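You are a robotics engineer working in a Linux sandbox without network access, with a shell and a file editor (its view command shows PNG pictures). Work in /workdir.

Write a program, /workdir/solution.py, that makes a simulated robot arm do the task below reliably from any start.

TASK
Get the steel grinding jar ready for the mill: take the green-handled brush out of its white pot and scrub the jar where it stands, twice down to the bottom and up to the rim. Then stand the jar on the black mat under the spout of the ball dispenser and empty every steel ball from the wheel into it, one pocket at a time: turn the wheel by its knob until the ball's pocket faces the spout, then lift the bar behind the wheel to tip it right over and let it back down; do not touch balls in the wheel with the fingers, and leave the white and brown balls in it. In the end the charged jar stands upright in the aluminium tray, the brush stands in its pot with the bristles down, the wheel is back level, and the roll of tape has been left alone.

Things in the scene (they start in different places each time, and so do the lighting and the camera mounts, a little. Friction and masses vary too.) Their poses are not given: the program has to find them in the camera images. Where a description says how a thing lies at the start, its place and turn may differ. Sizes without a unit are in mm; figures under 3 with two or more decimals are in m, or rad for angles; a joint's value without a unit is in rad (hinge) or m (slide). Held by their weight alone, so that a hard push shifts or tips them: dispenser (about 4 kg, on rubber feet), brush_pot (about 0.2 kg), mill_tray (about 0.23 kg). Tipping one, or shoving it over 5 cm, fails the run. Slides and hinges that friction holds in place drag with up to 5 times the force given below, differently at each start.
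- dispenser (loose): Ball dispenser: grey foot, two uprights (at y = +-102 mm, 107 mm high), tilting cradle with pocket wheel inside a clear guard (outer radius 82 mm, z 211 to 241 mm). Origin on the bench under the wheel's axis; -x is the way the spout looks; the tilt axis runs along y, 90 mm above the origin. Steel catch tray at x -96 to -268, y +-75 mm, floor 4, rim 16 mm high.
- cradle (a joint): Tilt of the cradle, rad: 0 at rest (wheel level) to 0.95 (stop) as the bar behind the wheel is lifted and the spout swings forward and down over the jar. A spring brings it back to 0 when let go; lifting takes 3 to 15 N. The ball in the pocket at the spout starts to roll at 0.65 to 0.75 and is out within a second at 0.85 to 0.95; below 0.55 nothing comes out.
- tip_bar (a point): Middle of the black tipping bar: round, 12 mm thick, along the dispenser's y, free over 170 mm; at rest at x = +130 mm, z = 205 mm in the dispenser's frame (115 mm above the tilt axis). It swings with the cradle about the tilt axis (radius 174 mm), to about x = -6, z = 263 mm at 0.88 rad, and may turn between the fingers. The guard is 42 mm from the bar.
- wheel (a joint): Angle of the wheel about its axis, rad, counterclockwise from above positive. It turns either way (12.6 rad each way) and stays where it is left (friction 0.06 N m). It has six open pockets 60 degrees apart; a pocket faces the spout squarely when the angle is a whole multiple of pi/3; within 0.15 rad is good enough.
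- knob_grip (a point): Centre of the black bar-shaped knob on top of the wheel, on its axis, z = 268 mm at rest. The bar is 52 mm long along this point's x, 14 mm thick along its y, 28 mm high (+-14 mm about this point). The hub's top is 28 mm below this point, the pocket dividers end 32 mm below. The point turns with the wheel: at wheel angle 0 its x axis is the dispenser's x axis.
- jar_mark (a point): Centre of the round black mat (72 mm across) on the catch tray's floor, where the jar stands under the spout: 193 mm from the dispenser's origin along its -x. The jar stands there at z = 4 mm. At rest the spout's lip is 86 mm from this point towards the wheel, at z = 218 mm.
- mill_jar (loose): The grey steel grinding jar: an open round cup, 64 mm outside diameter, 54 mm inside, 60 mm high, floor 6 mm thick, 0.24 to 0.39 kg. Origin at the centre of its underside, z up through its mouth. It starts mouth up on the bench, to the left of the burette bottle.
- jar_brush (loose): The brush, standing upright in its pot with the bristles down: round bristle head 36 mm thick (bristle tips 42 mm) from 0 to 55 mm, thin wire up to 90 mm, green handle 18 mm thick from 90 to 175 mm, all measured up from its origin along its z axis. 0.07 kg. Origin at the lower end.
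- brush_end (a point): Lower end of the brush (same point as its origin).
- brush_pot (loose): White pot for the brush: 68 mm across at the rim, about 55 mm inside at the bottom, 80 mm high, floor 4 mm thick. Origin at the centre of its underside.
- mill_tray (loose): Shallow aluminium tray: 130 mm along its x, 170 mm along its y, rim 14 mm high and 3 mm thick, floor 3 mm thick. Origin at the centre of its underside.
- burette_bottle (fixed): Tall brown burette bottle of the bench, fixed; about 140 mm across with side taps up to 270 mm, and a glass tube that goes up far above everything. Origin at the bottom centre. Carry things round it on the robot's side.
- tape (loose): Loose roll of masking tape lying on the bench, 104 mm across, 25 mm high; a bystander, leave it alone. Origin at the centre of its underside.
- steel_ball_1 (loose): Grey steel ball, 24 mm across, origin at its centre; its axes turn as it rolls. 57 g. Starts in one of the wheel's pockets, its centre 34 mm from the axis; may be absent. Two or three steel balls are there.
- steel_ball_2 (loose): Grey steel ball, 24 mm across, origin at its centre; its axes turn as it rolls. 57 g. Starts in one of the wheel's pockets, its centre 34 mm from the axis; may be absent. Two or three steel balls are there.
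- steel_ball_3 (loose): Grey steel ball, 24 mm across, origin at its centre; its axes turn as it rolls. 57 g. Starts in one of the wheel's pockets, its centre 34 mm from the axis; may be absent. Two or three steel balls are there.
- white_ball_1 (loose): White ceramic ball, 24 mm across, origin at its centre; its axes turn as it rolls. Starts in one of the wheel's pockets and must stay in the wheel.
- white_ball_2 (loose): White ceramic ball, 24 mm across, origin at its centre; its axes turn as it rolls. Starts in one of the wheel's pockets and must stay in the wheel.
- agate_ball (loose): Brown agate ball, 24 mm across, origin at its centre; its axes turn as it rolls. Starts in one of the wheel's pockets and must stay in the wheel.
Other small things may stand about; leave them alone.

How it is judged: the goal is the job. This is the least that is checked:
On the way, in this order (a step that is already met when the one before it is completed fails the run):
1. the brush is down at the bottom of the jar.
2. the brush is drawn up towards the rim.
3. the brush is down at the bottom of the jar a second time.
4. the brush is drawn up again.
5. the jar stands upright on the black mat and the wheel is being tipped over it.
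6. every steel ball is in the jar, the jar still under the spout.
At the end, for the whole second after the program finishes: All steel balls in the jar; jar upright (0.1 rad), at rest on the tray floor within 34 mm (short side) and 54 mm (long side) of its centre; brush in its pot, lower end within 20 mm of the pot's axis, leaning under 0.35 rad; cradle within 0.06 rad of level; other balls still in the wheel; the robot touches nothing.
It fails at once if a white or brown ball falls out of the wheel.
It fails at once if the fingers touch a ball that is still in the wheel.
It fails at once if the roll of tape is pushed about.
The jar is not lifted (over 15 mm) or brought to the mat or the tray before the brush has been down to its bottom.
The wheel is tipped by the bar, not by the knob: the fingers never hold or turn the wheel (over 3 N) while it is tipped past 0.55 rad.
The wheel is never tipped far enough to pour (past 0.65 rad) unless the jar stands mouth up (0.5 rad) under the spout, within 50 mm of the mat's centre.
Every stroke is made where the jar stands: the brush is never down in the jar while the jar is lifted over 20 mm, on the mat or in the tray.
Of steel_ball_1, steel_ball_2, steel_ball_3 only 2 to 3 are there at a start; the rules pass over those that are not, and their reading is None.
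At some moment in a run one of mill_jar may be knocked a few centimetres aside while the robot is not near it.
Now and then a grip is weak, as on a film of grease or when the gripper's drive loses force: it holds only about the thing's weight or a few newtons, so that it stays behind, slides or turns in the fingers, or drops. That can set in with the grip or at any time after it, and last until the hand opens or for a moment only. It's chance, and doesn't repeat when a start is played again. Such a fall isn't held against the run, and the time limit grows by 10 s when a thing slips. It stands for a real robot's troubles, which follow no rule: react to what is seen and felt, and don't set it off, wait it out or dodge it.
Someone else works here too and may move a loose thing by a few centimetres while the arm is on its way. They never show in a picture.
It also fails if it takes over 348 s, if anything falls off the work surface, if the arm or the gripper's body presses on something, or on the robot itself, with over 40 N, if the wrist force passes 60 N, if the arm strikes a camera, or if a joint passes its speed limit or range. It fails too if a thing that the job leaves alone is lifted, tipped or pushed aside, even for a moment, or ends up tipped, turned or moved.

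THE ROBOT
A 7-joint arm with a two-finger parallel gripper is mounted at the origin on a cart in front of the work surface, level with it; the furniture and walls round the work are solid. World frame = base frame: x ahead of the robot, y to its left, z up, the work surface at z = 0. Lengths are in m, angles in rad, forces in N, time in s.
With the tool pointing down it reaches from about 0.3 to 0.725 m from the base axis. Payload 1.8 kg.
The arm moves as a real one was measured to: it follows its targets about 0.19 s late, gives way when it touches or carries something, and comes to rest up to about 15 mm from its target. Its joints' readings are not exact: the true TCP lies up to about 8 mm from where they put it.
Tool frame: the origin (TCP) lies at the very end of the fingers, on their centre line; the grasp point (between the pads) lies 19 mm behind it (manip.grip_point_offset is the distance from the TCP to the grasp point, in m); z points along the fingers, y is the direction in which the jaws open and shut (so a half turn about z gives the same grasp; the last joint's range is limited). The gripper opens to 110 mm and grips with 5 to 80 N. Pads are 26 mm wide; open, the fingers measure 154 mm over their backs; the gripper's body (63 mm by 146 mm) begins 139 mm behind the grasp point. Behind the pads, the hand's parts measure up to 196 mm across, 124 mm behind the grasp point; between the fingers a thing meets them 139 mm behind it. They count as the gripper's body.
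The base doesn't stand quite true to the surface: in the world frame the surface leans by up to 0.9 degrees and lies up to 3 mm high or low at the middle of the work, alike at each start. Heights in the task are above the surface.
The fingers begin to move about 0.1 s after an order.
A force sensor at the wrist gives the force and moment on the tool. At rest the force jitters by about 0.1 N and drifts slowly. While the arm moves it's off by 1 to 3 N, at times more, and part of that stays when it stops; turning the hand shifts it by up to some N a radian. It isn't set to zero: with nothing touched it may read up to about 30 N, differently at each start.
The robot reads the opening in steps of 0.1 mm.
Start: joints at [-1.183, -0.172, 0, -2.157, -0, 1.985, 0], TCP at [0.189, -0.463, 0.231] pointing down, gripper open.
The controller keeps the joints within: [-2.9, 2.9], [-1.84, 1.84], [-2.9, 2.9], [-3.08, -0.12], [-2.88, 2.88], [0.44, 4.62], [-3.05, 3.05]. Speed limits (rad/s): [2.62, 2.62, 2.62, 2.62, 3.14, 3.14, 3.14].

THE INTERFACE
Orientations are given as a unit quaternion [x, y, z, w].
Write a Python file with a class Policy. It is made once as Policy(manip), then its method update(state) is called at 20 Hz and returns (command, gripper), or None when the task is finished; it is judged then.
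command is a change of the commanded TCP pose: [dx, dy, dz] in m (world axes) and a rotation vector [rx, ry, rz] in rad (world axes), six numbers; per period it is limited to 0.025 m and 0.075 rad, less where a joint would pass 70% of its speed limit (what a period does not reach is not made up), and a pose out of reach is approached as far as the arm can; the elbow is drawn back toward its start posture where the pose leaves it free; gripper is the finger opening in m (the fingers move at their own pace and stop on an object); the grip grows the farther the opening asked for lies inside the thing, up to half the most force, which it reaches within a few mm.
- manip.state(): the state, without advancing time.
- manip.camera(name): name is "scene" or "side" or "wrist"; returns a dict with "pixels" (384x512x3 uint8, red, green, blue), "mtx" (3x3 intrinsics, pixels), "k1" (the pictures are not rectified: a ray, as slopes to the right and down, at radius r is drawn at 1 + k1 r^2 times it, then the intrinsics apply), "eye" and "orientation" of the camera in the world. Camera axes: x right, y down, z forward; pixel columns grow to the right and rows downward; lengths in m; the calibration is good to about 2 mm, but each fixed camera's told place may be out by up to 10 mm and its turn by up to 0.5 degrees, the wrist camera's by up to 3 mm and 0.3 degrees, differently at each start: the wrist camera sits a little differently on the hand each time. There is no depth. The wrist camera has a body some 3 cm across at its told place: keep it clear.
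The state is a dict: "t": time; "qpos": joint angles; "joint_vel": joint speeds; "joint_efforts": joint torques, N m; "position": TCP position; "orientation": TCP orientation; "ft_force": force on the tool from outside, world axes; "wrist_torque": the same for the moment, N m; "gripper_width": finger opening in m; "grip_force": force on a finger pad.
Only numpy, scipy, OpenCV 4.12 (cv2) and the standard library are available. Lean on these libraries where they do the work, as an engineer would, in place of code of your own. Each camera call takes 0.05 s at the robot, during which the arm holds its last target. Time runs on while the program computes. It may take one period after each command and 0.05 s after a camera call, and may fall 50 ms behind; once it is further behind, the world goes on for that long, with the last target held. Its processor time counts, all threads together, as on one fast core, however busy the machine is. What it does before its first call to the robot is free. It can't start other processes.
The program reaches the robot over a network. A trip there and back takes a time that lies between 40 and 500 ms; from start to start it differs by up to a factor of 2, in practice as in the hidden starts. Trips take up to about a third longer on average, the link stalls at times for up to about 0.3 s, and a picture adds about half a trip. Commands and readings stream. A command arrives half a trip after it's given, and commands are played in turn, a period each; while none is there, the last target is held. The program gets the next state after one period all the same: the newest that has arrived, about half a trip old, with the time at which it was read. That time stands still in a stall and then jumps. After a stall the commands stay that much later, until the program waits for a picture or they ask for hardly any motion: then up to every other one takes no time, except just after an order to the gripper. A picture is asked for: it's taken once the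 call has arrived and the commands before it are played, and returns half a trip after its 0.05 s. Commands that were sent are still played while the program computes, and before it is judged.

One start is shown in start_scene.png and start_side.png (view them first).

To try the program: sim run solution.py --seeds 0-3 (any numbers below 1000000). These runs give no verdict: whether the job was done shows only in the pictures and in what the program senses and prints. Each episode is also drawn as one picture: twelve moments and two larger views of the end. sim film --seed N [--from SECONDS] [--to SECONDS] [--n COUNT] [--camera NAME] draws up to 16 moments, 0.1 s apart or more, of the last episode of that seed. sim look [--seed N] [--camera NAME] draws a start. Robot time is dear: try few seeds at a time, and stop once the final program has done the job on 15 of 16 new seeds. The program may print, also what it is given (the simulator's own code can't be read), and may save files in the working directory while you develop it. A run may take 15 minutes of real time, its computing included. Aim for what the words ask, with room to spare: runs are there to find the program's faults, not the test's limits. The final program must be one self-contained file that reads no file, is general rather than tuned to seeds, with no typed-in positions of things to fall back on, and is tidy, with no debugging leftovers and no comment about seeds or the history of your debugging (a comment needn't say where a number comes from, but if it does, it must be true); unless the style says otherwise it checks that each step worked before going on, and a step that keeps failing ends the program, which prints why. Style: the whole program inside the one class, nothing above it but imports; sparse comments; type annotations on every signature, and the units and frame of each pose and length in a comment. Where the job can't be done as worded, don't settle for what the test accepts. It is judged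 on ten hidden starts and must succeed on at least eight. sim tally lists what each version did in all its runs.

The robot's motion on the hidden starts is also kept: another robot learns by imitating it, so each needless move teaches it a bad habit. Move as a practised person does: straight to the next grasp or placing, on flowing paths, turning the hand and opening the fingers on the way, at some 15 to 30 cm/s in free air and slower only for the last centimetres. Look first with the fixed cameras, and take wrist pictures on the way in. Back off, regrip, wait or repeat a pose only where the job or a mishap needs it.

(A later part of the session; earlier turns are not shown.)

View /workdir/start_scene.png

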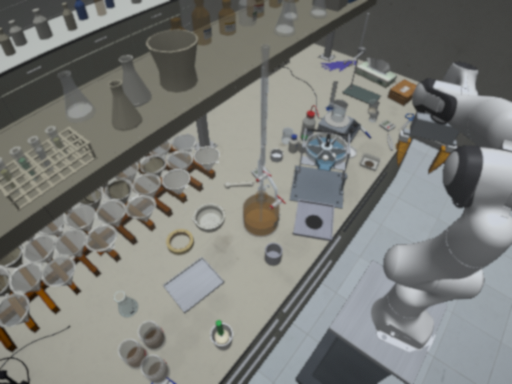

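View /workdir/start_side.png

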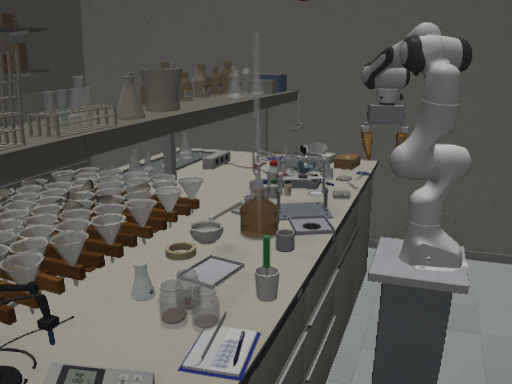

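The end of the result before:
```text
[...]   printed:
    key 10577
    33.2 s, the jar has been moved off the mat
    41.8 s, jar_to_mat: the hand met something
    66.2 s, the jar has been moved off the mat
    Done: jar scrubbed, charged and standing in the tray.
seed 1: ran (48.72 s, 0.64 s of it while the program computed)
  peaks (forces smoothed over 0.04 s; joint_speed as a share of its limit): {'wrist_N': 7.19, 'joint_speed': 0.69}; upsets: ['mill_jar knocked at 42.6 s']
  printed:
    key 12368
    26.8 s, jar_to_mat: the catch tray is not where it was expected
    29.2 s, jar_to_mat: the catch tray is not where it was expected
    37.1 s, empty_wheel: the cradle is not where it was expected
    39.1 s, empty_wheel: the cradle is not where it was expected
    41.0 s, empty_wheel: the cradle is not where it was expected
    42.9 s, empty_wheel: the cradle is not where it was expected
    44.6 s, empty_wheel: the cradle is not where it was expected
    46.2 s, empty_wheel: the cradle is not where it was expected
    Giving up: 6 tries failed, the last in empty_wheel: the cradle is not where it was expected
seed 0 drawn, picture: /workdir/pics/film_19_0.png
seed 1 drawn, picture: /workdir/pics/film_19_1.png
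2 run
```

```bash
cd /workdir; python3 show.py 10577 txt | grep -v "\] \[.*\] \[" | grep -E "#"| cut -c1-130; python3 show.py 12368 txt | grep -E "catch|crad"; python3 show.py 10577 steps | cut -c1-150; python3 show.py 10577 pics
```

View /workdir/a.png

```text
0.0 #1 scene catch tray [ 0.4208 -0.2303  0.      1.6229] score 0.60 moved [-104.2 -230.3    0. ]
0.0 #1 scene tray and foot [ 0.4246 -0.2199  0.     -1.5176] score 0.58 moved [ 3.7 10.3  0. ]
0.0 #1 scene tray [0.5192 0.388  0.     0.0403] score 0.71 moved [ -5.8 388.    0. ]
0.0 #1 scene jar [0.4084 0.222  0.     0.    ] score 0.64 moved [-116.6  222.     0. ]
4.0 #2 wrist pot [0.3708 0.2966 0.     0.    ] score 0.59 moved [16.6  0.4  0. ]
4.0 #2 brush [0.3705 0.2964 0.0039] [-0.0129  0.0154  0.9998]
7.7 #3 brush [0.4224 0.2282 0.1072] [ 0.0139 -0.0212  0.9997]
7.7 #3 wrist jar [0.4305 0.2147 0.     0.    ] score 0.41 moved [ 5.5 -7.8  0. ]
11.1 #4 brush [0.4299 0.2128 0.001 ] [ 0.0159 -0.0019  0.9999]
11.1 #4 wrist jar [0.4294 0.2161 0.     0.    ] score 0.41 moved [-1.1  1.4  0. ]
12.2 #5 brush [0.4438 0.2206 0.0618] [-0.0084 -0.0165  0.9998]
15.4 #6 brush [0.3832 0.2885 0.1281] [0.0005 0.0158 0.9999]
15.4 #6 wrist pot [0.3735 0.2959 0.     0.    ] score 0.44 moved [ 2.7 -0.7  0. ]
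21.7 #7 wrist jar [0.4335 0.2177 0.     0.    ] score 0.66 moved [4.1 1.7 0. ]
27.4 #8 wrist jar [ 0.4389 -0.1969  0.061   0.    ] score 0.59 moved [ 0.7  0.2 -4.6]
27.4 #8 wrist jar [ 0.4388 -0.1967  0.061   0.    ] score 0.58 moved [0.6 0.4 7.4]
27.4 #8 wrist jar [ 0.44   -0.1995  0.0487  0.    ] score 0.46 moved [ 1.8 -2.4  7.1]
27.4 #8 wrist catch tray [ 0.4443 -0.2284  0.     -1.5029] score 0.32 moved [ 3.2 -8.9  0. ]
33.2 #9 wrist cradle [ 0.4459 -0.4241  0.0008 -1.5061] score 0.66 moved [-11.5  -3.1   0.8]
33.2 #9 wrist wheel [ 0.4454 -0.4202  0.0008  1.6801] score 0.95 moved [-0.5  3.8  0. ]
33.2 #10 scene catch tray [ 0.4207 -0.215   0.     -1.5061] score 0.49 moved [-12.7  16.5   0. ]
33.2 #10 scene jar [ 0.4335 -0.2167  0.004   0.    ] score 0.43 moved [12.8 -1.7  0. ]
36.6 #11 wrist jar [ 0.4518 -0.2323  0.004   0.    ] score 0.62 moved [5.6 0.9 0. ]
39.8 #12 wrist jar [ 0.4437 -0.2259  0.051   0.    ] score 0.64 moved [2.  1.5 0.9]
39.8 #12 wrist jar [ 0.4453 -0.2308  0.0376  0.    ] score 0.47 moved [ 3.6 -3.4 -0.5]
39.8 #12 wrist jar [ 0.4415 -0.2398  0.0172  0.    ] score 0.46 moved [ -0.3 -12.4  -8.9]
39.8 #12 wrist catch tray [ 0.444  -0.2275  0.0008 -1.4983] score 0.38 moved [10.5  4.   0. ]
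43.2 #13 wrist jar [ 0.4462 -0.2247  0.0529  0.    ] score 0.59 moved [-0.8  0.9  0.5]
43.2 #13 wrist jar [ 0.4482 -0.2297  0.039   0.    ] score 0.47 moved [ 1.1 -4.2 -1.5]
43.2 #13 wrist jar [ 0.4481 -0.2298  0.0388  0.    ] score 0.47 moved [ 1.1 -4.3 10.3]
43.2 #13 wrist catch tray [ 0.4437 -0.2275  0.0008 -1.5019] score 0.35 moved [-0.3 -0.   0. ]
49.3 #14 wrist cradle [ 0.4461 -0.4239  0.0006 -1.5055] score 0.67 moved [-10.9  -3.9  -0.1]
49.3 #14 wrist wheel [ 0.4452 -0.4201  0.0006  1.6809] score 0.96 moved [-0.9  3.8  0. ]
49.3 #15 scene catch tray [ 0.4207 -0.2149  0.     -1.5055] score 0.49 moved [-12.8  16.4   0. ]
49.3 #15 scene jar [ 0.4292 -0.2182  0.004   0.    ] score 0.45 moved [ 8.6 -3.3  0. ]
59.9 #16 wrist cradle [ 0.4446 -0.4234 -0.0003 -1.5038] score 0.70 moved [-1.5  0.5 -0.9]
59.9 #16 wrist wheel [ 0.444  -0.4199 -0.0003  1.6804] score 0.94 moved [-0.6  3.5  0. ]
66.2 #17 wrist cradle [ 0.444  -0.4235  0.0017 -1.5055] score 0.65 moved [-0.6 -0.1  2. ]
66.2 #17 wrist wheel [ 0.4432 -0.4229  0.0017  0.5265] score 0.65 moved [-0.7  0.5  0. ]
66.2 #18 scene catch tray [ 0.4207 -0.2145  0.     -1.5055] score 0.43 moved [-10.7  16.4   0. ]
66.2 #18 scene jar [ 0.4282 -0.2224  0.004   0.    ] score 0.46 moved [ 7.5 -7.9  0. ]
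69.4 #19 wrist jar [ 0.4654 -0.2802  0.0048  0.    ] score 0.62 moved [ 26.5 -41.4   0. ]
73.4 #20 wrist jar [ 0.4388 -0.2401  0.0473  0.    ] score 0.64 moved [2.3 0.8 0.7]
73.4 #20 wrist jar [ 0.4366 -0.243   0.0339  0.    ] score 0.49 moved [-0.  -2.1 -0.7]
73.4 #20 wrist jar [ 0.4363 -0.2433  0.0334  0.    ] score 0.48 moved [-0.3 -2.4 10.8]
73.4 #20 wrist catch tray [ 0.4435 -0.2272  0.0017 -1.4987] score 0.46 moved [12.1  3.6  0. ]
78.9 #21 wrist cradle [ 0.4449 -0.424   0.0011 -1.5053] score 0.63 moved [-12.4  -4.3  -0.6]
78.9 #21 wrist wheel [ 0.445  -0.4202  0.0011  0.528 ] score 0.97 moved [0.  3.8 0. ]
78.9 #22 scene catch tray [ 0.421  -0.2155  0.     -1.5053] score 0.49 moved [-11.3  15.9   0. ]
78.9 #22 scene jar [ 0.428  -0.2176  0.004   0.    ] score 0.44 moved [ 7.  -2.2  0. ]
89.0 #23 wrist cradle [ 0.4441 -0.4236 -0.0004 -1.5047] score 0.68 moved [-0.8  0.3 -1.5]
89.0 #23 wrist wheel [ 0.4438 -0.42   -0.0004  0.5261] score 0.77 moved [-0.3  3.6  0. ]
97.7 #24 wrist cradle [ 0.4457 -0.4236 -0.0002 -1.5054] score 0.68 moved [1.6 0.  0.2]
97.7 #24 wrist wheel [ 0.4465 -0.4228 -0.0002  2.6667] score 0.68 moved [0.8 0.8 0. ]
97.7 #25 scene catch tray [ 0.4207 -0.2155  0.     -1.5054] score 0.49 moved [-12.4  15.5   0. ]
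97.7 #25 scene jar [ 0.4275 -0.2109  0.004   0.    ] score 0.42 moved [6.7 4.6 0. ]
107.9 #26 wrist cradle [ 0.4448 -0.4236 -0.0003 -1.505 ] score 0.69 moved [-0.9  0.  -0.1]
107.9 #26 wrist wheel [ 0.4459 -0.423  -0.0003  2.6662] score 0.65 moved [1.  0.6 0. ]
110.9 #27 wrist jar [ 0.446  -0.2239  0.0057  0.    ] score 0.60 moved [6.1 2.5 0. ]
117.1 #28 wrist jar [0.5244 0.3797 0.0508 0.    ] score 0.68 moved [ 1.6  2.4 -2.5]
117.1 #28 wrist jar [0.5244 0.3796 0.0509 0.    ] score 0.67 moved [1.6 2.4 9.6]
117.1 #28 wrist jar [0.5262 0.3752 0.037  0.    ] score 0.51 moved [ 3.4 -2.   7.7]
117.1 #28 wrist tray [0.5383 0.3849 0.     0.0566] score 0.43 moved [ 2.5 -3.5  0. ]
121.2 #29 wrist jar [0.5402 0.3866 0.003  0.    ] score 0.69 moved [2.  1.7 0. ]
0.0 #1 scene catch tray [0.6263 0.3504 0.     1.6035] score 0.55 moved [101.3 350.4   0. ]
26.8 #8 wrist catch tray [0.6334 0.3414 0.     1.6353] score 0.11 moved [27.9 -9.3  0. ]
29.2 #9 wrist catch tray [0.6259 0.3448 0.     1.6353] score 0.19 moved [20.4 -5.9  0. ]
31.5 #10 wrist catch tray [0.6387 0.3448 0.     1.6047] score 0.22 moved [33.2 -5.9  0. ]
37.1 #11 wrist cradle [0.6052 0.5493 0.0017 1.5778] score 0.10 moved [-26.9  11.6   1.7]
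39.1 #12 wrist cradle [ 0.61    0.5559 -0.0042  1.6286] score 0.09 moved [-22.1  18.2  -4.2]
41.0 #13 wrist cradle [ 0.6493  0.5496 -0.0005  1.6509] score 0.09 moved [17.2 11.8 -0.5]
42.9 #14 wrist cradle [ 0.654   0.552  -0.0005  1.6109] score 0.10 moved [21.9 14.3 -0.5]
44.6 #15 wrist cradle [0.6235 0.5587 0.0005 1.574 ] score 0.05 moved [-8.6 21.   0.5]
46.2 #16 wrist cradle [ 0.6232  0.5581 -0.003   1.6575] score 0.07 moved [-8.9 20.3 -3. ]
0.00 scrub_jar/take_brush/travel/move [ 0.19  -0.462  0.232 -1.176  0.   ] err [-0. -2.  0.] trim [0. 0. 0.] F [0. 0. 0.] w 110.5 g 0
4.01 scrub_jar/take_brush/move [0.355 0.296 0.214 1.648 0.   ] err [ -8. -29.  16.] trim [0. 0. 0.] F [-2. -2. -0.] w 60.1 g 0
5.57 scrub_jar/take_brush/settle [0.369 0.298 0.126 1.648 0.   ] err [-2. -0.  8.] trim [ 0. -0. -1.] F [-2. -4.  0.] w 60.1 g 0
5.67 scrub_jar/take_brush/grip [0.369 0.298 0.126 1.648 0.   ] err [-2. -1.  1.] trim [ 1. -0. -1.] F [-1. -4. -0.] w 60.1 g 0
6.17 scrub_jar/carry_brush/move [0.369 0.298 0.127 1.648 0.   ] err [-0.  0. -5.] trim [ 1. -0. -0.] F [-1. -4. -1.] w 15.2 g 40
7.72 scrub_jar/aim_brush/move [ 0.425  0.223  0.223  1.648 -0.023] err [-11.  17.  18.] trim [ 1. -0.  1.] F [-1. -5. -1.] w 15.2 g 40
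8.59 scrub_jar/aim_brush/settle [ 0.429  0.215  0.198  1.648 -0.008] err [-3.  6.  8.] trim [ 3. -2.  2.] F [-2. -4. -1.] w 15.2 g 40
9.57 scrub_jar/lower_brush/touch_down/move [ 0.429  0.215  0.197  1.648 -0.008] err [3. 1. 1.] trim [ 3. -6.  2.] F [-2. -4. -1.] w 15.2 g 40
11.13 scrub_jar/move [ 0.429  0.215  0.123  1.648 -0.008] err [ 1. -2.  2.] trim [ 6. -3.  2.] F [-3. -5.  3.] w 15.2 g 40
12.06 scrub_jar/wait [ 0.428  0.216  0.181  1.648 -0.008] err [ 11.   1. -21.] trim [ 5. -3.  2.] F [-2. -3. -1.] w 15.2 g 40
12.22 scrub_jar/lower_brush/touch_down/move [ 0.428  0.216  0.18   1.648 -0.008] err [12.  2. -1.] trim [ 5. -3.  2.] F [-2. -4.  0.] w 15.2 g 40
13.81 stow_brush/carry_brush/move [ 0.428  0.216  0.123  1.648 -0.007] err [ 1. -3.  2.] trim [ 4. -0.  2.] F [-2. -5.  3.] w 15.2 g 40
15.41 stow_brush/aim_brush/move [ 0.37   0.297  0.249  1.648 -0.007] err [ 25. -20.   6.] trim [4. 0. 2.] F [-2. -4.  0.] w 15.2 g 40
16.32 stow_brush/aim_brush/settle [ 0.372  0.296  0.218  1.648 -0.007] err [ 5. -4.  9.] trim [2. 2. 2.] F [-1. -4. -1.] w 15.2 g 40
17.51 stow_brush/lower_brush/touch_down/move [ 0.372  0.296  0.218  1.648 -0.007] err [ 3.  4. -1.] trim [-4.  3.  2.] F [-2. -4. -1.] w 15.2 g 40
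19.41 stow_brush/release [ 0.372  0.296  0.119  1.648 -0.007] err [-2.  1.  3.] trim [2. 3. 2.] F [-2. -4.  4.] w 15.2 g 40
19.77 jar_to_mat/take_jar/travel/move [ 0.372  0.296  0.12   1.648 -0.007] err [-1.  2.  2.] trim [3. 3. 2.] F [-2. -4.  0.] w 35.1 g 0
21.67 jar_to_mat/take_jar/move [0.43  0.216 0.094 1.616 0.   ] err [ 2.  3. 31.] trim [3. 3. 2.] F [-2. -3. -1.] w 100.0 g 0
23.12 jar_to_mat/take_jar/settle [0.434 0.218 0.024 1.616 0.   ] err [ 1. -0. 24.] trim [2. 1. 2.] F [-2. -4.  0.] w 100.0 g 0
23.43 jar_to_mat/take_jar/grip [0.434 0.218 0.024 1.616 0.   ] err [ 0. -2.  3.] trim [2. 2. 2.] F [-2. -4. -0.] w 100.0 g 0
24.06 jar_to_mat/carry_jar/move [0.434 0.218 0.025 1.616 0.   ] err [ 1. -1. -3.] trim [2. 2. 2.] F [-2. -4. -0.] w 61.9 g 40
27.37 jar_to_mat/set_jar_down/move [ 0.441 -0.211  0.077  1.624  0.   ] err [-28.  70.  13.] trim [-1.  2.  4.] F [-2. -4. -3.] w 61.9 g 40
28.42 jar_to_mat/set_jar_down/settle [ 0.444 -0.23   0.052  1.624  0.   ] err [-0. 13. 25.] trim [-2.  3.  3.] F [-2. -4. -2.] w 61.9 g 40
28.72 jar_to_mat/set_jar_down/touch_down/move [ 0.444 -0.23   0.052  1.624  0.   ] err [-2.  2.  9.] trim [-2.  3.  3.] F [-1. -4. -3.] w 61.9 g 40
30.15 jar_to_mat/set_jar_down/release [ 0.444 -0.23   0.027  1.624  0.   ] err [ 3. -1.  4.] trim [2. 1. 3.] F [-2. -4.  2.] w 61.9 g 40
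30.67 empty_wheel/look_at_wheel/travel/move [ 0.444 -0.23   0.029  1.624  0.   ] err [ 6. -2.  2.] trim [2. 1. 3.] F [-2. -4.  0.] w 83.6 g 0
33.22 empty_wheel/jar_to_mat/take_jar/travel/move [ 0.398 -0.424  0.315  0.077  0.   ] err [14. 54.  2.] trim [1. 1. 3.] F [-1. -1. -0.] w 42.0 g 0
36.62 empty_wheel/jar_to_mat/take_jar/move [ 0.446 -0.233  0.098  1.635 -0.   ] err [-0.  4. 20.] trim [1. 1. 3.] F [-2. -4. -1.] w 100.0 g 0
38.03 empty_wheel/jar_to_mat/take_jar/settle [ 0.452 -0.232  0.028  1.635 -0.   ] err [-1.  1. 11.] trim [ 3. -2.  3.] F [-2. -4. -0.] w 100.0 g 0
38.17 empty_wheel/jar_to_mat/take_jar/grip [ 0.452 -0.232  0.028  1.635 -0.   ] err [-1.  1.  3.] trim [ 3. -2.  3.] F [-2. -4.  0.] w 100.0 g 0
38.63 empty_wheel/jar_to_mat/carry_jar/move [ 0.452 -0.232  0.029  1.635 -0.   ] err [ 0.  1. -1.] trim [ 3. -2.  3.] F [-2. -4. -2.] w 61.9 g 40
39.78 empty_wheel/jar_to_mat/set_jar_down/move [ 0.433 -0.221  0.08   1.635 -0.   ] err [15. -9. -7.] trim [-1. -0.  4.] F [-2. -4. -3.] w 61.9 g 40
40.79 empty_wheel/jar_to_mat/set_jar_down/touch_down/move [ 0.442 -0.228  0.049  1.635 -0.   ] err [ 0.  2. 17.] trim [-3.  1.  3.] F [-1. -4. -2.] w 
41.79 empty_wheel/back_off/move [ 0.441 -0.227  0.027  1.635 -0.   ] err [-0.  0. -1.] trim [ 0. -0.  0.] F [-7. -1. 21.] w 61.9 g 40
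42.64 empty_wheel/jar_to_mat/carry_jar/move [ 0.441 -0.227  0.067  1.635 -0.   ] err [  7.  -3. -15.] trim [-2.  1.  0.] F [-0. -5. -2.] w 61.9 g 40
43.24 empty_wheel/jar_to_mat/set_jar_down/move [ 0.441 -0.219  0.079  1.643 -0.   ] err [  2.  -8. -10.] trim [-2.  0.  3.] F [-2. -4. -3.] w 61.9 g 4
44.23 empty_wheel/jar_to_mat/set_jar_down/settle [ 0.442 -0.229  0.049  1.643 -0.   ] err [ 3.  5. 17.] trim [-1. -1.  3.] F [-1. -4. -2.] w 61.9 g 40
44.83 empty_wheel/jar_to_mat/set_jar_down/touch_down/move [ 0.442 -0.229  0.048  1.643 -0.   ] err [-4.  5. -3.] trim [ 0. -3.  5.] F [-2. -4. -3.] w 
46.28 empty_wheel/jar_to_mat/set_jar_down/release [ 0.442 -0.229  0.022  1.643 -0.   ] err [ 6. -3.  6.] trim [-1. -5.  5.] F [-3. -3.  6.] w 61.9 g 4
46.68 empty_wheel/look_at_wheel/travel/move [ 0.442 -0.229  0.023  1.643 -0.   ] err [ 5. -2.  3.] trim [-1. -5.  5.] F [-2. -4. -0.] w 87.0 g 0
49.28 empty_wheel/tip_wheel/move [ 0.397 -0.426  0.315  0.069 -0.   ] err [ 6. 30.  5.] trim [-1. -5.  5.] F [-3. -1.  0.] w 42.0 g 0
51.47 empty_wheel/tip_wheel/settle [ 0.41  -0.557  0.182  0.065  0.   ] err [-0. -7. 24.] trim [-1. -3.  5.] F [-2. -1.  0.] w 42.0 g 0
52.47 empty_wheel/tip_wheel/grip [ 0.41  -0.557  0.182  0.065  0.   ] err [ 3. -1.  2.] trim [-1.  2.  1.] F [-2. -1.  0.] w 42.0 g 0
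53.01 empty_wheel/tip_wheel/move [ 0.41  -0.556  0.182  0.065  0.   ] err [ 3.  6. -2.] trim [-1.  2.  1.] F [-2.  1.  1.] w 8.6 g 40
54.67 empty_wheel/tip_wheel/wait [ 0.401 -0.421  0.24   0.065 -0.   ] err [  7. -29.  -3.] trim [-1.  2.  1.] F [-3. -5. -2.] w 8.6 g 40
54.92 empty_wheel/tip_wheel [ 0.401 -0.42   0.24   0.065  0.   ] err [  6. -16.  -1.] trim [-1.  2.  1.] F [-2. -5. -1.] w 8.6 g 40
56.47 empty_wheel/tip_wheel/move [ 0.4   -0.409  0.239  0.065  0.   ] err [ 6. -4.  1.] trim [-1.  2.  1.] F [-2. -4. -2.] w 8.6 g 40
58.12 empty_wheel/tip_wheel/wait [ 0.41  -0.557  0.182  0.065  0.   ] err [ 2. 13. 12.] trim [-1.  2.  1.] F [-1. -0. -1.] w 8.6 g 40
58.27 empty_wheel/tip_wheel/release [ 0.41  -0.557  0.182  0.065  0.   ] err [3. 7. 5.] trim [-1.  2.  1.] F [-1. -1. -1.] w 8.6 g 40
58.61 empty_wheel/look_at_wheel/travel/move [ 0.41  -0.557  0.184  0.065  0.   ] err [3. 4. 3.] trim [-2.  1.  1.] F [-2. -1.  0.] w 30.4 g 0
59.87 empty_wheel/turn_wheel/move [ 0.387 -0.428  0.316  0.056  0.   ] err [ 19. -63.  -1.] trim [-3.  1.  0.] F [-2. -1. -0.] w 42.0 g 0
62.22 empty_wheel/turn_wheel/grip [ 0.445 -0.423  0.257 -1.461  0.   ] err [-2. -0.  1.] trim [-2. -1. -4.] F [ 1. -0.  0.] w 42.0 g 0
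62.67 empty_wheel/turn_wheel/move [ 0.445 -0.423  0.257 -1.452  0.   ] err [ 3.  0. -9.] trim [-2. -1. -4.] F [1. 1. 2.] w 16.1 g 40
64.62 empty_wheel/turn_wheel/wait [ 0.445 -0.423  0.257  0.621  0.   ] err [ 7.  6. -9.] trim [-2. -1. -4.] F [-4.  2. -1.] w 16.1 g 40
64.82 empty_wheel/turn_wheel/release [ 0.445 -0.423  0.257  0.621  0.   ] err [ 7.  7. -9.] trim [-2. -1. -4.] F [-3.  1. -1.] w 16.1 g 40
65.11 empty_wheel/look_at_wheel/travel/move [ 0.445 -0.423  0.258  0.621  0.   ] err [  6.   6. -10.] trim [-2. -1. -3.] F [-2. -2. -0.] w 33.5 g 0
66.17 empty_wheel/jar_to_mat/take_jar/travel/move [ 0.385 -0.426  0.315  0.076  0.   ] err [ 37.  -4. -10.] trim [-4. -2. -2.] F [-2. -2. -0.] w 42.0 
69.41 empty_wheel/jar_to_mat/take_jar/move [ 0.439 -0.239  0.1    1.636  0.   ] err [-7.  0. 15.] trim [-4. -1. -1.] F [-2. -4. -1.] w 100.0 g 0
71.25 empty_wheel/jar_to_mat/take_jar/settle [ 0.465 -0.28   0.029  1.636  0.   ] err [-6.  5.  2.] trim [-2. -2. -5.] F [-2. -4. -0.] w 100.0 g 0
71.56 empty_wheel/jar_to_mat/take_jar/grip [ 0.465 -0.28   0.029  1.636  0.   ] err [-0.  2. -4.] trim [-1. -3. -3.] F [-2. -1. -0.] w 100.0 g 0
72.00 empty_wheel/jar_to_mat/carry_jar/move [ 0.465 -0.28   0.029  1.636  0.   ] err [ 3.  2. -3.] trim [-1. -4. -3.] F [-2. -3. -0.] w 61.7 g 40
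73.36 empty_wheel/jar_to_mat/set_jar_down/move [ 0.431 -0.219  0.079  1.636  0.   ] err [ 14. -36. -10.] trim [-5. -5. -2.] F [-2. -5. -3.] w 60.7 g 4
74.36 empty_wheel/jar_to_mat/set_jar_down/settle [ 0.441 -0.227  0.049  1.636  0.   ] err [-4. -2. 11.] trim [-4. -2. -2.] F [-1. -4. -3.] w 60.7 g 40
74.96 empty_wheel/jar_to_mat/set_jar_down/touch_down/move [ 0.441 -0.227  0.048  1.636  0.   ] err [-5. -1. -5.] trim [-1. -1.  1.] F [-2. -4. -3.] w 
75.92 empty_wheel/jar_to_mat/set_jar_down/release [ 0.441 -0.227  0.023  1.636  0.   ] err [-5.  4.  2.] trim [ 2. -2.  1.] F [-2. -3.  2.] w 60.6 g 4
76.37 empty_wheel/look_at_wheel/travel/move [ 0.441 -0.227  0.025  1.636  0.   ] err [ 6. -3.  1.] trim [ 1. -2.  0.] F [-1. -4.  0.] w 87.8 g 0
78.88 empty_wheel/tip_wheel/move [ 0.398 -0.426  0.316  0.072  0.   ] err [12. 54. -1.] trim [ 0. -1.  0.] F [-2. -2.  1.] w 42.0 g 0
81.44 empty_wheel/tip_wheel/settle [ 0.409 -0.557  0.182  0.065  0.   ] err [-0. -3. 12.] trim [ 0. -0.  0.] F [-3. -1.  0.] w 42.0 g 0
81.58 empty_wheel/tip_wheel/grip [ 0.409 -0.557  0.182  0.065  0.   ] err [-1. -2.  3.] trim [ 0. -0.  0.] F [-2. -1. -0.] w 42.0 g 0
82.09 empty_wheel/tip_wheel/move [ 0.408 -0.556  0.183  0.065  0.   ] err [-0.  5. -1.] trim [ 0. -0.  0.] F [-3.  1.  0.] w 6.1 g 40
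83.74 empty_wheel/tip_wheel/wait [ 0.4   -0.421  0.241  0.065  0.   ] err [  5. -28.  -3.] trim [ 0. -0.  0.] F [-3. -5. -2.] w 6.1 g 40
83.99 empty_wheel/tip_wheel [ 0.4   -0.42   0.241  0.065  0.   ] err [  4. -18.  -1.] trim [ 0. -0.  0.] F [-3. -5. -2.] w 6.1 g 40
85.64 empty_wheel/tip_wheel/move [ 0.399 -0.409  0.24   0.065  0.   ] err [ 4. -5.  0.] trim [ 0. -0.  0.] F [-2. -4. -2.] w 6.1 g 40
87.29 empty_wheel/tip_wheel/wait [ 0.409 -0.557  0.182  0.065  0.   ] err [ 0. 10.  7.] trim [ 0. -0.  0.] F [-2.  1. -2.] w 6.1 g 40
87.43 empty_wheel/tip_wheel/release [ 0.409 -0.557  0.182  0.065  0.   ] err [1. 5. 1.] trim [ 0. -0.  0.] F [-5.  5.  5.] w 6.1 g 40
87.79 empty_wheel/look_at_wheel/travel/move [ 0.409 -0.557  0.184  0.065  0.   ] err [2. 2. 3.] trim [-0. -0. -0.] F [-2. -1. -0.] w 37.3 g 0
89.04 empty_wheel/turn_wheel/move [ 0.385 -0.428  0.316  0.056  0.   ] err [ 20. -54.  -1.] trim [-1. -0. -1.] F [-2. -1.  1.] w 42.0 g 0
92.13 empty_wheel/turn_wheel/settle [ 0.444 -0.424  0.257 -2.616  0.   ] err [-1.  0.  4.] trim [ 0. -0. -4.] F [ 2. -2.  0.] w 42.0 g 0
93.39 empty_wheel/turn_wheel/grip [ 0.444 -0.424  0.257 -2.616  0.   ] err [ 2. -3. -3.] trim [0. 1. 3.] F [ 2. -2. -0.] w 42.0 g 0
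94.04 empty_wheel/turn_wheel/move [ 0.444 -0.424  0.257 -2.606  0.   ] err [-1.  3.  2.] trim [0. 1. 3.] F [ 2. -2. -3.] w 11.8 g 45
96.04 empty_wheel/turn_wheel/wait [ 0.444 -0.424  0.257 -0.427  0.   ] err [6. 2. 2.] trim [0. 1. 3.] F [ 2. -2. -4.] w 12.0 g 43
96.24 empty_wheel/turn_wheel/release [ 0.444 -0.424  0.257 -0.427  0.   ] err [7. 3. 2.] trim [0. 1. 3.] F [ 2. -2. -3.] w 12.0 g 43
96.73 empty_wheel/look_at_wheel/travel/move [ 0.444 -0.424  0.258 -0.427  0.   ] err [7. 3. 1.] trim [-0.  0.  3.] F [-2. -0.  0.] w 32.6 g 0
97.74 empty_wheel/tip_wheel/move [ 0.385 -0.429  0.314  0.066  0.   ] err [50.  5. -7.] trim [-3. -1.  3.] F [-1.  1.  1.] w 42.0 g 0
100.01 empty_wheel/tip_wheel/settle [ 0.409 -0.556  0.181  0.065  0.   ] err [-3. -2. 14.] trim [-2.  0.  3.] F [-2. -1. -0.] w 42.0 g 0
100.42 empty_wheel/tip_wheel/grip [ 0.409 -0.556  0.181  0.065  0.   ] err [-4. -0.  0.] trim [-0.  0.  3.] F [-2. -1. -0.] w 42.0 g 0
100.91 empty_wheel/tip_wheel/move [ 0.409 -0.556  0.182  0.065  0.   ] err [-2.  4.  3.] trim [-0.  0.  3.] F [-5.  3.  0.] w 6.1 g 40
102.56 empty_wheel/tip_wheel/wait [ 0.4   -0.421  0.239  0.065  0.   ] err [  2. -30.   0.] trim [-0.  0.  3.] F [-4. -7. -2.] w 6.1 g 40
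102.82 empty_wheel/tip_wheel [ 0.4   -0.419  0.239  0.065  0.   ] err [  2. -19.   2.] trim [-0.  0.  3.] F [-3. -5. -1.] w 6.1 g 40
104.47 empty_wheel/tip_wheel/move [ 0.399 -0.406  0.238  0.065  0.   ] err [ 2. -7.  4.] trim [-0.  0.  3.] F [-3. -4. -1.] w 6.1 g 40
106.12 empty_wheel/tip_wheel/wait [ 0.409 -0.556  0.181  0.065  0.   ] err [-2. 10. 11.] trim [-0.  0.  3.] F [-4. -1. -1.] w 6.1 g 40
106.26 empty_wheel/tip_wheel/release [ 0.409 -0.556  0.181  0.065  0.   ] err [-1.  4.  5.] trim [-0.  0.  3.] F [-5.  4.  5.] w 6.1 g 40
106.62 empty_wheel/look_at_wheel/travel/move [ 0.409 -0.556  0.183  0.065  0.   ] err [0. 2. 6.] trim [-0. -0.  2.] F [-3. -1. -0.] w 37.3 g 0
107.86 jar_to_tray/take_jar/travel/move [ 0.386 -0.426  0.315  0.075  0.   ] err [ 19. -58.   1.] trim [-1. -0.  1.] F [-2. -1. -1.] w 42.0 g 0
110.87 jar_to_tray/take_jar/move [ 0.44  -0.226  0.1    1.637  0.   ] err [-3.  0. 18.] trim [-1. -0.  1.] F [-2. -3. -0.] w 100.0 g 0
112.32 jar_to_tray/take_jar/settle [ 0.446 -0.224  0.03   1.637  0.   ] err [-1.  2.  7.] trim [ 2. -3.  2.] F [-2. -4. -0.] w 100.0 g 0
112.41 jar_to_tray/take_jar/grip [ 0.446 -0.224  0.03   1.637  0.   ] err [-1.  2.  2.] trim [ 2. -3.  2.] F [-2. -4. -0.] w 100.0 g 0
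112.87 jar_to_tray/carry_jar/move [ 0.446 -0.224  0.03   1.637  0.   ] err [ 1.  1. -2.] trim [ 2. -3.  2.] F [-1. -4. -1.] w 60.4 g 40
117.12 jar_to_tray/set_jar_down/move [0.536 0.39  0.074 1.627 0.   ] err [-31. -52.   5.] trim [-1. -3.  3.] F [-3. -3. -4.] w 60.1 g 40
118.18 jar_to_tray/set_jar_down/settle [0.537 0.384 0.05  1.627 0.   ] err [-7. -2.  1.] trim [ 1. -2.  3.] F [-1. -4. -3.] w 60.1 g 40
118.78 jar_to_tray/set_jar_down/touch_down/move [0.537 0.384 0.049 1.627 0.   ] err [ 5. -4. -2.] trim [-0.  1.  6.] F [-2. -4. -4.] w 60.1 g 40
120.03 jar_to_tray/set_jar_down/release [0.537 0.384 0.016 1.627 0.   ] err [ 1. -0.  7.] trim [-2.  4.  6.] F [-2. -4.  4.] w 60.1 g 40
120.33 jar_to_tray/move [0.537 0.384 0.017 1.627 0.   ] err [1. 0. 6.] trim [-2.  4.  5.] F [-1. -4.  0.] w 82.4 g 0
121.23  [0.537 0.384 0.106 1.627 0.   ] err [10.  6. -9.] trim [-2.  3.  5.] F [-1. -5.  1.] w 95.0 g 0
```

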